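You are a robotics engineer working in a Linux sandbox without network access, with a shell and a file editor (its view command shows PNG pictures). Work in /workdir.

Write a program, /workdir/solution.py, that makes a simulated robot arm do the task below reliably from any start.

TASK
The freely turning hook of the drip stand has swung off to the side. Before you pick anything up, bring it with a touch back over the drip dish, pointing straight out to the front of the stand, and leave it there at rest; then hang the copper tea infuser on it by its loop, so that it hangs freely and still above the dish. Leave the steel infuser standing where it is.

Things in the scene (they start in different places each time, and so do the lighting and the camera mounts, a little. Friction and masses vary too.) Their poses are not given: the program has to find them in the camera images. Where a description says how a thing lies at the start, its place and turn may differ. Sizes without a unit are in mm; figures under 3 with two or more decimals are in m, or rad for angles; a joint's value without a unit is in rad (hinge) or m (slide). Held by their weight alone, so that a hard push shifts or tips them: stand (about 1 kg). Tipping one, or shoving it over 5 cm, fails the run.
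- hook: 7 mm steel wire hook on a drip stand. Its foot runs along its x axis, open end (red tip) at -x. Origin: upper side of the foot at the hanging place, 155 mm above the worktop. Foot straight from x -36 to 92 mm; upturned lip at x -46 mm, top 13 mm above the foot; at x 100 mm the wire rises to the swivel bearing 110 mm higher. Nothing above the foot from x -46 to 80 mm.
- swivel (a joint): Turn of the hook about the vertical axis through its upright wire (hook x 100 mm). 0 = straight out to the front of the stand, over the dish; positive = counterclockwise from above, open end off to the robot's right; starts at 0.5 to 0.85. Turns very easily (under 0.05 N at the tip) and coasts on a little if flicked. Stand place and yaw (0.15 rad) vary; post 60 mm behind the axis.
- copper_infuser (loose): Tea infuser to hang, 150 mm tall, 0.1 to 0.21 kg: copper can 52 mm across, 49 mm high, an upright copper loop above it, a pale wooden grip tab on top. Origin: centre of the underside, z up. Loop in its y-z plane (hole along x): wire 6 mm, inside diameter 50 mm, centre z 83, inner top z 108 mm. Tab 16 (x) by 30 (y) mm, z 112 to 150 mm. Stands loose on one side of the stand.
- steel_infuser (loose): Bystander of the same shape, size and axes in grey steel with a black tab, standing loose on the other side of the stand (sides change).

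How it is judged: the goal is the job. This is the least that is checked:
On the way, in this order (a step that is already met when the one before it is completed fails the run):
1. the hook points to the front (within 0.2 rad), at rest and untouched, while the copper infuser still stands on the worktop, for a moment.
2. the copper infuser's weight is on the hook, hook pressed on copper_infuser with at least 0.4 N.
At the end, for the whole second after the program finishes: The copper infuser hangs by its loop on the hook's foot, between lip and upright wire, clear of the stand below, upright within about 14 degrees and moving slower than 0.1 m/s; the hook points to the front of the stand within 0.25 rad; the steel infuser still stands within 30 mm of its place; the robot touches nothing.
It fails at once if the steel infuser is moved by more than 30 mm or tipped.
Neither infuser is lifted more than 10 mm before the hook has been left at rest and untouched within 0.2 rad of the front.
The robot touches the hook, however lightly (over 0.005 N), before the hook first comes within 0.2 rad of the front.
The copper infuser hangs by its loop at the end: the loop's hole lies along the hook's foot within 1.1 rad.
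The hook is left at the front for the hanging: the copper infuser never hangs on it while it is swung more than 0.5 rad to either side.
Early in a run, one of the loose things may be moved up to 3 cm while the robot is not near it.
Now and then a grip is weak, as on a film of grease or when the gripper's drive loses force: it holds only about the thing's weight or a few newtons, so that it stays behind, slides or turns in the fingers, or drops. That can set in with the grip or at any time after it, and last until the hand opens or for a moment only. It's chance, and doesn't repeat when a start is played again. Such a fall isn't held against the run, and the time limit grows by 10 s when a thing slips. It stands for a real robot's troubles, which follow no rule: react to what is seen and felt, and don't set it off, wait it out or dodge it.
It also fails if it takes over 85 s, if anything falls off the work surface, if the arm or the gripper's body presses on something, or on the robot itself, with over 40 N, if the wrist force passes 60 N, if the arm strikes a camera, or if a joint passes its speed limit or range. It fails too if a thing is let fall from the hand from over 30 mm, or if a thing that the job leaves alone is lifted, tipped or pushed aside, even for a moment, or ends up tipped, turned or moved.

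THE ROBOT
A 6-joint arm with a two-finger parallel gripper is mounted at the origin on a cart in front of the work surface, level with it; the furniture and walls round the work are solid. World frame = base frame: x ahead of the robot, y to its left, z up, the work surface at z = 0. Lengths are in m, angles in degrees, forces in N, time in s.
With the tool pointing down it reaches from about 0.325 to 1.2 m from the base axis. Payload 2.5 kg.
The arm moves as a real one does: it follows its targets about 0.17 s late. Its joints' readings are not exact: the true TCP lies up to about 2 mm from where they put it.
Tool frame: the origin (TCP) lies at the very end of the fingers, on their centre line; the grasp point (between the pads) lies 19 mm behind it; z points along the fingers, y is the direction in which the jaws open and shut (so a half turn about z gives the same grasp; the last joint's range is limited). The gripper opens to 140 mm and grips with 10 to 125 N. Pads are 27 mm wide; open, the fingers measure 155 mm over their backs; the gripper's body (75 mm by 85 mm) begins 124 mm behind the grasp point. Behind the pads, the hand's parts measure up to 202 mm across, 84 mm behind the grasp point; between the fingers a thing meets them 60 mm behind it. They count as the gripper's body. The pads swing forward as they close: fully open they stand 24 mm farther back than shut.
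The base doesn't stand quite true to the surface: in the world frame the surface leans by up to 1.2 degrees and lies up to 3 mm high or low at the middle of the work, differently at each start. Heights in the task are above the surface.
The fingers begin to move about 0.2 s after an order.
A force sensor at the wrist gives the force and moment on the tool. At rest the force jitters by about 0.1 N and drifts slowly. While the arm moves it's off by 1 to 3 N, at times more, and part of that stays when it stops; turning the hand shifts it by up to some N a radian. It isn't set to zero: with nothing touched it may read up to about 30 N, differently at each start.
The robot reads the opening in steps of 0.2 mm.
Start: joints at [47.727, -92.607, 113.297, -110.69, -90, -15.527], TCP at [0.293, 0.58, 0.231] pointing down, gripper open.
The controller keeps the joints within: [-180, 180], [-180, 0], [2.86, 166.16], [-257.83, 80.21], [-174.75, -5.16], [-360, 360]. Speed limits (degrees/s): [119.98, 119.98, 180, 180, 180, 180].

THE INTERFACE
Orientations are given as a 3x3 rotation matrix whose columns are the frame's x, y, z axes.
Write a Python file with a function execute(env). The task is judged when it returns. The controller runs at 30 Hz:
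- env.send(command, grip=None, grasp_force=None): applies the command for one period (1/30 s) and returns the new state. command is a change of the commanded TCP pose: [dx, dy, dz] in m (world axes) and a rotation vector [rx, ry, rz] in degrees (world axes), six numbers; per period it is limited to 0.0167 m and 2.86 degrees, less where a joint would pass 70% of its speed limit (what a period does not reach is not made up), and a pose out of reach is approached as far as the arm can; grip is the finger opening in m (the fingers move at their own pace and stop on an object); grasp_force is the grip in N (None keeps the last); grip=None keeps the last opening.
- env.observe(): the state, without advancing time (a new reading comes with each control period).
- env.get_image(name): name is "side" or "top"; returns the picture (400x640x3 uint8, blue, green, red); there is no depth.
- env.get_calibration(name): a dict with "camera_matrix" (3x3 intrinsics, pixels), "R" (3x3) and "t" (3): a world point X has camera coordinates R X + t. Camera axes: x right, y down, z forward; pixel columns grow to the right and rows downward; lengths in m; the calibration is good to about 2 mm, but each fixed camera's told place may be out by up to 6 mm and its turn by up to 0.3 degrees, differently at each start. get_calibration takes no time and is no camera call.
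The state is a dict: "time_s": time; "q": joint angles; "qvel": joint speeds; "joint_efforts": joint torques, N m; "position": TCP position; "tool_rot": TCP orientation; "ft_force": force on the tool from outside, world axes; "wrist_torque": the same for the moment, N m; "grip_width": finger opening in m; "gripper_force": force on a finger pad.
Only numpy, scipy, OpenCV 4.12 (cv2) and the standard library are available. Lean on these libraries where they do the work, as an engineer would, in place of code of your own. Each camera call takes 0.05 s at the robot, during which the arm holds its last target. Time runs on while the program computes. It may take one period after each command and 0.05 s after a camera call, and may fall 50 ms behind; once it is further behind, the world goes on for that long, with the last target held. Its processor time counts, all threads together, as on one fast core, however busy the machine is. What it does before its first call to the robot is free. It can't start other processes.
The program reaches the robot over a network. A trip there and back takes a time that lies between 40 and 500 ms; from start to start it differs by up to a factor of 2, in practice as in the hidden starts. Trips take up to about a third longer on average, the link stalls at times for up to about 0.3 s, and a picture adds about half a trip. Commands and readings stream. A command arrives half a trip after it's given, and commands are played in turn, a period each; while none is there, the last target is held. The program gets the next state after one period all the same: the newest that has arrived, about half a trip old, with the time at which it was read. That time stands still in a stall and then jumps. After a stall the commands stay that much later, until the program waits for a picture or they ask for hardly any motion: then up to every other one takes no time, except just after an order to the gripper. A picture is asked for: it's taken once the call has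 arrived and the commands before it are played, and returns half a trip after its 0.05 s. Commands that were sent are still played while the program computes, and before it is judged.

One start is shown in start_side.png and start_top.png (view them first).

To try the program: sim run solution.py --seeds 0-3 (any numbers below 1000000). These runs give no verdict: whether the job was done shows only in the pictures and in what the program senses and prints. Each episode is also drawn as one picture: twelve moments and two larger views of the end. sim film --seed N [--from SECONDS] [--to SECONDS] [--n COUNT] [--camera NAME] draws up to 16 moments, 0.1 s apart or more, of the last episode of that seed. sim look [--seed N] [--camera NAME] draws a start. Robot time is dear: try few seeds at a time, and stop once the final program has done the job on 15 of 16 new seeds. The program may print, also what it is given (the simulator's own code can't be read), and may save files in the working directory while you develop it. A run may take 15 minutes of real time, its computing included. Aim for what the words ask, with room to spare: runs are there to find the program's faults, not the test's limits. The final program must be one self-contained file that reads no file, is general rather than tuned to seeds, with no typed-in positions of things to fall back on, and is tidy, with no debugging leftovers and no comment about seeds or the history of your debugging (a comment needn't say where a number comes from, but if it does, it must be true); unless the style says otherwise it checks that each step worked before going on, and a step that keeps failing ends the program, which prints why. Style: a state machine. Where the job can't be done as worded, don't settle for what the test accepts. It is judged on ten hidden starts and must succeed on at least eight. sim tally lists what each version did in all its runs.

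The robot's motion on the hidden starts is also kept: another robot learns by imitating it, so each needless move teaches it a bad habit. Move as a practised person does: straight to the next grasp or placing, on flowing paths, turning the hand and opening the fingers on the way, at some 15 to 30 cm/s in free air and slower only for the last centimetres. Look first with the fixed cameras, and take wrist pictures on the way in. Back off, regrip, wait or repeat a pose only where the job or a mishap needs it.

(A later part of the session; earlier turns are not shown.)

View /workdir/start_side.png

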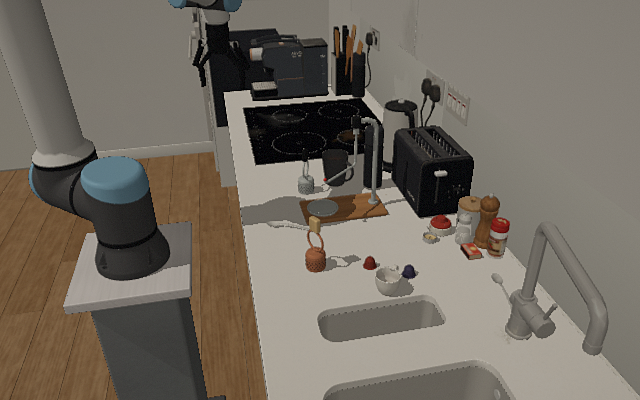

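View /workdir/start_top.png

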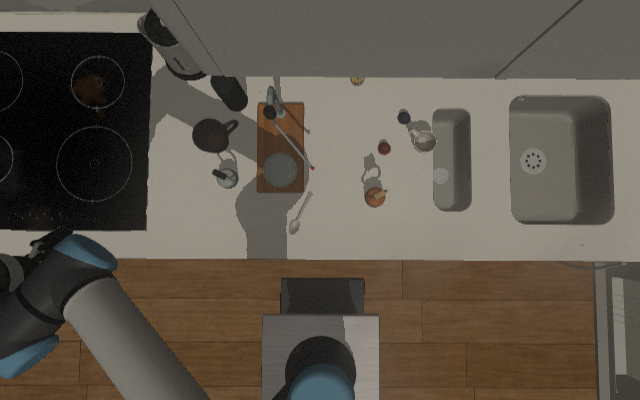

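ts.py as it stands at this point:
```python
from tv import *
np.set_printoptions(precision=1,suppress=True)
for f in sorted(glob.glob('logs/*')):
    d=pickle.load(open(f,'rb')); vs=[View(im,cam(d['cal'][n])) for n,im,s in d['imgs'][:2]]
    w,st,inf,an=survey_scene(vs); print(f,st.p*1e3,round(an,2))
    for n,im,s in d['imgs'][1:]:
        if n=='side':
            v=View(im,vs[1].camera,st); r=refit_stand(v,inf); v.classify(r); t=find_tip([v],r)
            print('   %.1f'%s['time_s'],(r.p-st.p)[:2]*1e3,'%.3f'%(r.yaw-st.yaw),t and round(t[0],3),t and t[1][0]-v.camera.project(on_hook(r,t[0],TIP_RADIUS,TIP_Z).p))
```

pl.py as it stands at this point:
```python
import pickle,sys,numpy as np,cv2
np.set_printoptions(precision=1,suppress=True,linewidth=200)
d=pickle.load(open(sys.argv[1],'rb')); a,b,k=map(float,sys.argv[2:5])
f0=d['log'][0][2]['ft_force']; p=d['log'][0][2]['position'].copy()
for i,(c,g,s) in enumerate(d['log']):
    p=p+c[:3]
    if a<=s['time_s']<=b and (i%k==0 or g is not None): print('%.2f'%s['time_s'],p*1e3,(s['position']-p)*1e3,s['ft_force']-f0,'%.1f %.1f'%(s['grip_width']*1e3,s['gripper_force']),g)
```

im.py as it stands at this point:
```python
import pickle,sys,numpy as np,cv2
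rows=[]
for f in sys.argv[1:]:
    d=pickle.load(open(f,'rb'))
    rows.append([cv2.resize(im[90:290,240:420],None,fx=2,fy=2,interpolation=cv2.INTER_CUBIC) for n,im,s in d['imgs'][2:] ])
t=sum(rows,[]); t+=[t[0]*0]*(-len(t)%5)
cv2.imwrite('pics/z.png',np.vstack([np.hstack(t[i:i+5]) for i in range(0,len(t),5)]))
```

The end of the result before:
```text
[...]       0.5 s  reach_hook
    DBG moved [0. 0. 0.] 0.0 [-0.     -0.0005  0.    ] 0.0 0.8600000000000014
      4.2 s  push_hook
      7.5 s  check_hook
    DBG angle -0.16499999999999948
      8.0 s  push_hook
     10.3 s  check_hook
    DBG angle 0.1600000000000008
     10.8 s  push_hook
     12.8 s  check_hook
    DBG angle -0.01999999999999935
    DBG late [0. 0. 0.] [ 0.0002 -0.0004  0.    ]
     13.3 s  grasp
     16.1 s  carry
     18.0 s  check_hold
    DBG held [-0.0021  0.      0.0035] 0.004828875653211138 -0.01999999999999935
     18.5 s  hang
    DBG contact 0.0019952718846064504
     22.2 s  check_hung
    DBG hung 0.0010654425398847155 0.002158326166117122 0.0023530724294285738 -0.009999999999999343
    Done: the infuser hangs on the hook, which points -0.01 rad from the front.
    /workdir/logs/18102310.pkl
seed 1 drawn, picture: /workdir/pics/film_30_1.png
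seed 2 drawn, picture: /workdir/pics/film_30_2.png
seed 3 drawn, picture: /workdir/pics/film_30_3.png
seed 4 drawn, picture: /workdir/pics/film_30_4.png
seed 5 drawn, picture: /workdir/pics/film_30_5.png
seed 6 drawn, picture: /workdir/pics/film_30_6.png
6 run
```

```bash
cd /workdir; mkdir -p old; mv logs/16* logs/173* old/; python3 ts.py; python3 pl.py logs/17977906.pkl 3 7.2 3;  python3 im.py logs/17977906.pkl logs/18102310.pkl
```

View /workdir/pics/z.png

```text
logs/17964059.pkl [691.3  16.2   0. ] 0.71
   0.4 [0.5 0.3] -0.004 0.71 [-0.2  0.5]
   3.9 [0.6 0.3] -0.004 0.715 [-0.2  0.6]
   7.4 [0.5 0.4] -0.005 -0.06 [0. 0.]
   12.7 [0.5 0.3] -0.004 -0.06 [-0. -0.]
   17.1 [0.5 0.4] -0.003 -0.05 [ 0.1 -0.1]
logs/17965178.pkl [609.6 -34.7   0. ] 0.53
   0.6 [0.5 0.4] -0.000 0.53 [-0.4  0.9]
   4.2 [0.4 0.3] 0.000 0.535 [-0.6  1. ]
   7.7 [-20.    0.5] 0.002 0.085 [-0.7  0.5]
   10.2 [-20.    0.5] 0.003 -0.02 [-0.7  0.3]
   15.4 [-20.    0.6] 0.001 -0.015 [-0.7  0.2]
   20.0 [-20.1   0.9] 0.003 0.0 [-0.6  0.2]
logs/17977906.pkl [613.8   6.1   0. ] 0.62
   0.5 [-0.3 -0.3] -0.006 0.635 [0.  0.1]
   4.0 [-0.4 -0.3] -0.005 0.635 [-0.  0.]
   7.5 [ -9.  -18.6] -0.006 -0.24 [ 0.7 -0.1]
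   10.1 [ -9.  -18.9] -0.010 -0.005 [ 0.4 -0.2]
   16.3 [ -8.9 -18.8] -0.008 -0.005 [ 0.4 -0.3]
   20.2 [ -9.1 -18.4] -0.007 0.0 [ 0.3 -0.2]
logs/18001860.pkl [623.6  25.1   0. ] 0.73
   0.6 [-0.3  0.1] -0.002 0.735 [0.1 0. ]
   4.3 [-0.4 -0.2] -0.004 0.74 [-0.   0.3]
   8.0 [-9.1 16. ] -0.005 0.145 [ 0.2 -0.1]
   11.1 [-9.1 16.4] -0.003 -0.18 [0.4 0.2]
   13.8 [-9.1 16.1] -0.006 0.025 [ 0.2 -0.1]
   19.1 [-9.1 16.4] -0.001 0.01 [ 0.2 -0.1]
   23.6 [-9.1 16.2] -0.004 0.02 [0.2 0. ]
logs/18056491.pkl [662.6  14.7   0. ] 0.54
   0.5 [0.2 0.6] -0.006 0.55 [-0.3  0.5]
   3.8 [ 19.1 -13.6] -0.011 0.555 [-0.3  0.4]
   7.3 [ 19.  -13.4] -0.012 -0.045 [ 0. -0.]
   11.8 [ 19.1 -13.7] -0.009 -0.055 [-0.  0.]
   16.0 [ 19.  -13.5] -0.010 -0.055 [-0.  0.]
logs/18102310.pkl [630.2 -60.9   0. ] 0.86
   0.5 [0.2 0.2] -0.009 0.87 [-0.1  0.3]
   4.2 [0.2 0.2] -0.010 0.87 [-0.1  0.4]
   8.0 [-17.3  -8.7] -0.014 -0.165 [ 0.2 -0. ]
   10.8 [-17.3  -9. ] -0.015 0.16 [0.1 0. ]
   13.3 [-17.4  -8.7] -0.013 -0.02 [ 0.2 -0. ]
   18.5 [-17.3  -9. ] -0.014 -0.02 [ 0.3 -0.1]
   22.7 [-17.4  -9. ] -0.012 -0.015 [ 0.2 -0.1]
3.03 [468.3 -25.6 192.3] [-30.7  82.2   4.8] [ 0.  -0.8 -0.3] 56.1 0.0 None
3.13 [487.4 -45.4 192. ] [-42.2  75.3   3.4] [-1.6 -0.3  0.6] 56.1 0.0 None
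3.23 [507.  -63.4 191.9] [-52.5  67.5   2.1] [-0.4 -0.1 -1.5] 56.1 0.0 None
3.34 [519.9 -75.2 191.8] [-51.   54.3   1.2] [-2.1 -0.9 -1. ] 56.1 0.0 None
3.44 [523.8 -78.8 191.7] [-37.5  37.3   0.9] [ 0.1 -1.1  1.6] 56.1 0.0 None
3.54 [524.  -79.  191.7] [-20.5  19.9   0.6] [-1.  -1.4 -0.9] 56.1 0.0 None
3.63 [524.  -79.  191.7] [-9.2  8.8  0.3] [ 1.1 -1.3 -1.1] 56.1 0.0 None
4.08 [524.2 -78.8 191.6] [-0.3 -0.1  0.1] [-0.4 -0.1 -0.1] 56.1 0.0 None
4.17 [527.  -76.3 189.5] [-3.  -2.6  2.2] [-0.5 -0.1 -0.1] 56.1 0.0 None
4.27 [533.  -71.  183.6] [-9.  -7.9  8.2] [-0.5 -0.2  0. ] 56.1 0.0 None
4.38 [537.9 -66.6 174.9] [-12.9 -11.5  16.3] [-0.7 -0.6  0.7] 56.1 0.0 None
4.47 [540.3 -64.3 165.4] [-12.3 -11.3  23.3] [-0.7 -0.4  0.8] 56.1 0.0 None
4.58 [542.3 -62.4 155.7] [-9.5 -9.1 27.6] [ 0.4 -0.3  1.1] 56.1 0.0 None
4.67 [544.  -60.3 146.6] [-7.4 -7.7 29.5] [ 0.3 -0.6 -0.3] 56.1 0.0 None
4.78 [543.7 -57.  140.5] [-3.9 -8.  25.8] [-0.1 -0.5  0.2] 56.1 0.0 None
4.87 [540.7 -52.2 138.7] [  1.1 -10.8  19.1] [-0.   0.1 -0.1] 56.1 0.0 None
4.97 [536.5 -46.6 138.6] [  6.8 -13.8   9.8] [-0.3 -0.8  0.1] 56.1 0.0 None
5.08 [532.3 -41.  138.6] [ 10.5 -15.9   3.9] [-0.5 -0.2 -0.6] 56.1 0.0 None
5.17 [528.1 -35.4 138.7] [ 12.4 -17.3   1.3] [-0.4 -0.7 -0.1] 56.1 0.0 None
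5.28 [524.5 -29.6 138.7] [ 12.3 -17.6   0.3] [ 0.4 -1.2 -0.6] 56.1 0.6 None
5.38 [521.9 -23.2 138.7] [ 10.9 -18.5   0.1] [-0.8 -0.5 -1. ] 56.1 0.0 None
5.47 [520.  -16.5 138.7] [  9.1 -20.   -0. ] [-0.7 -0.3 -0. ] 56.1 0.0 None
5.58 [518.6 -10.4 138.7] [  6.7 -19.7  -0. ] [ 0.4 -0.2 -0.2] 56.1 0.1 None
5.67 [517.9  -5.  138.7] [  4.7 -18.8   0. ] [-0.4 -0.2 -0.3] 56.1 0.0 None
5.77 [517.5  -0.  138.7] [  3.1 -17.9   0. ] [-0.8  0.2 -0.3] 56.1 0.0 None
5.88 [517.2   4.8 138.7] [  1.9 -16.2   0. ] [-0.9 -0.3 -0. ] 56.1 0.0 None
5.97 [517.    8.9 138.7] [  1.2 -14.8   0. ] [-1.9 -0.5 -0.3] 56.1 0.0 None
6.08 [517.1  11.9 138.7] [  0.6 -12.6   0. ] [-0.6 -1.   0.8] 56.1 0.0 None
6.17 [517.3  14.4 138.7] [  0.1 -10.4   0.1] [-1.2 -0.2  0.2] 56.1 0.0 None
6.27 [517.5  16.7 138.7] [-0.3 -9.   0. ] [-1.1 -0.1  0.5] 56.1 0.0 None
6.37 [517.6  18.2 138.7] [-0.4 -7.2  0.1] [-1.5 -0.  -0.5] 56.1 0.0 None
6.47 [517.6  18.6 138.7] [-0.3 -4.6  0. ] [-0.9 -0.4 -0.5] 56.1 0.0 None
6.58 [517.6  18.6 138.7] [-0.2 -2.4  0. ] [-1.6  0.1  0.3] 56.1 0.0 None
6.67 [517.8  17.4 138.7] [-0.2  0.2  0. ] [-1.4 -0.4 -0. ] 56.1 0.0 None
6.77 [518.3  13.1 138.7] [-0.7  5.1  0. ] [-1.3 -0.3  0.1] 56.1 0.0 None
6.87 [518.9   8.5 138.7] [-1.3  9.8 -0. ] [-1.1  0.1 -0. ] 56.1 0.0 None
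6.97 [519.1   6.8 138.7] [-1.3 10.1 -0. ] [-1.7  0.4  0.3] 56.1 0.0 None
7.08 [519.1   6.7 138.7] [-0.8  6.4  0. ] [-1.2 -0.1  0.5] 56.1 0.0 None
7.17 [519.1   6.7 138.7] [-0.3  2.9  0. ] [-1.6 -0.1 -0.2] 56.1 0.0 None
```

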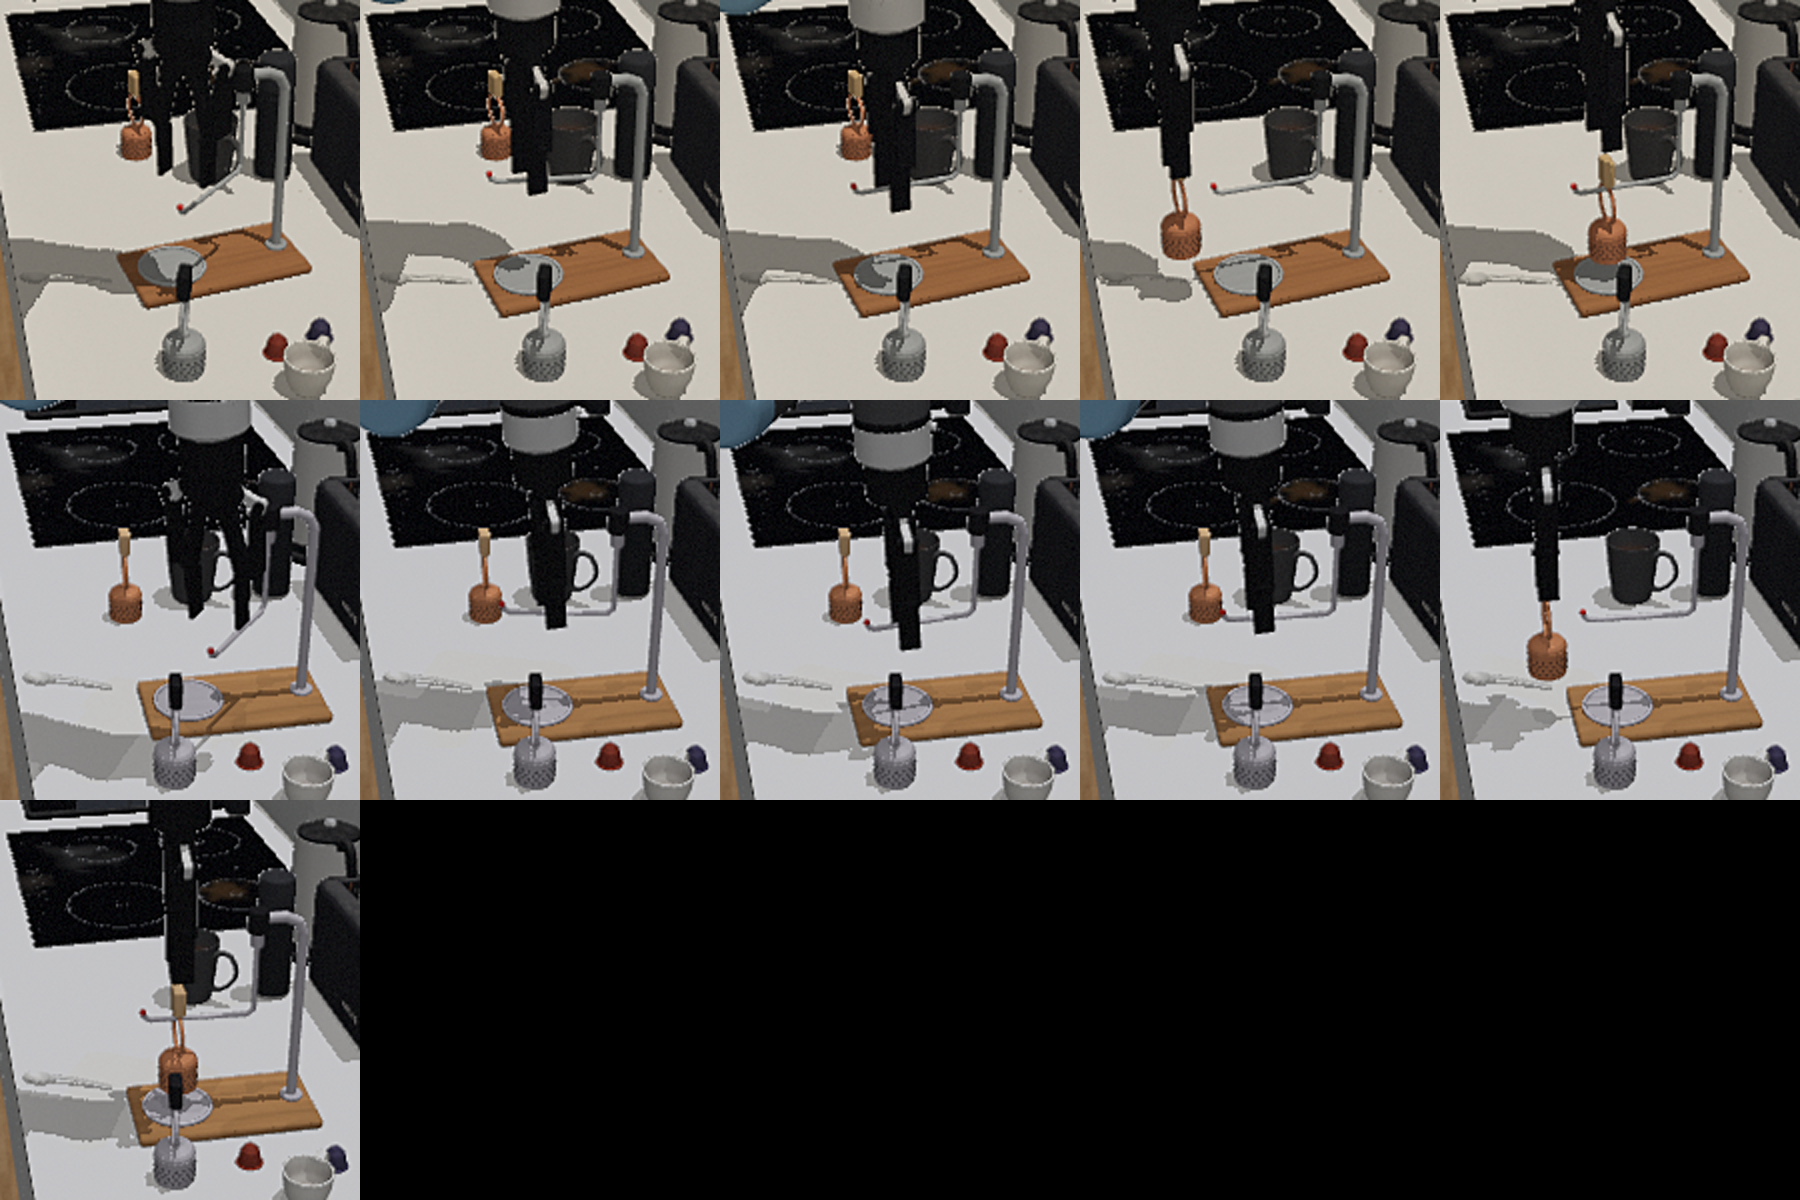

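```bash
cd /workdir; for s in 1 3 4 6; do sim film --seed $s --from 4 --to 7.0 --n 16 --camera side; done; sim film --seed 5 --from 0.8 --to 3.8 --n 16 --camera side;  sim film --seed 2 --from 0.8 --to 3.8 --n 16 --camera side; ls -t pics | head -6
```

```text
picture: /workdir/pics/part_1_1.png
picture: /workdir/pics/part_2_3.png
picture: /workdir/pics/part_3_4.png
picture: /workdir/pics/part_4_6.png
picture: /workdir/pics/part_5_5.png
picture: /workdir/pics/part_6_2.png
part_6_2.png
part_5_5.png
part_4_6.png
part_3_4.png
part_2_3.png
part_1_1.png
```

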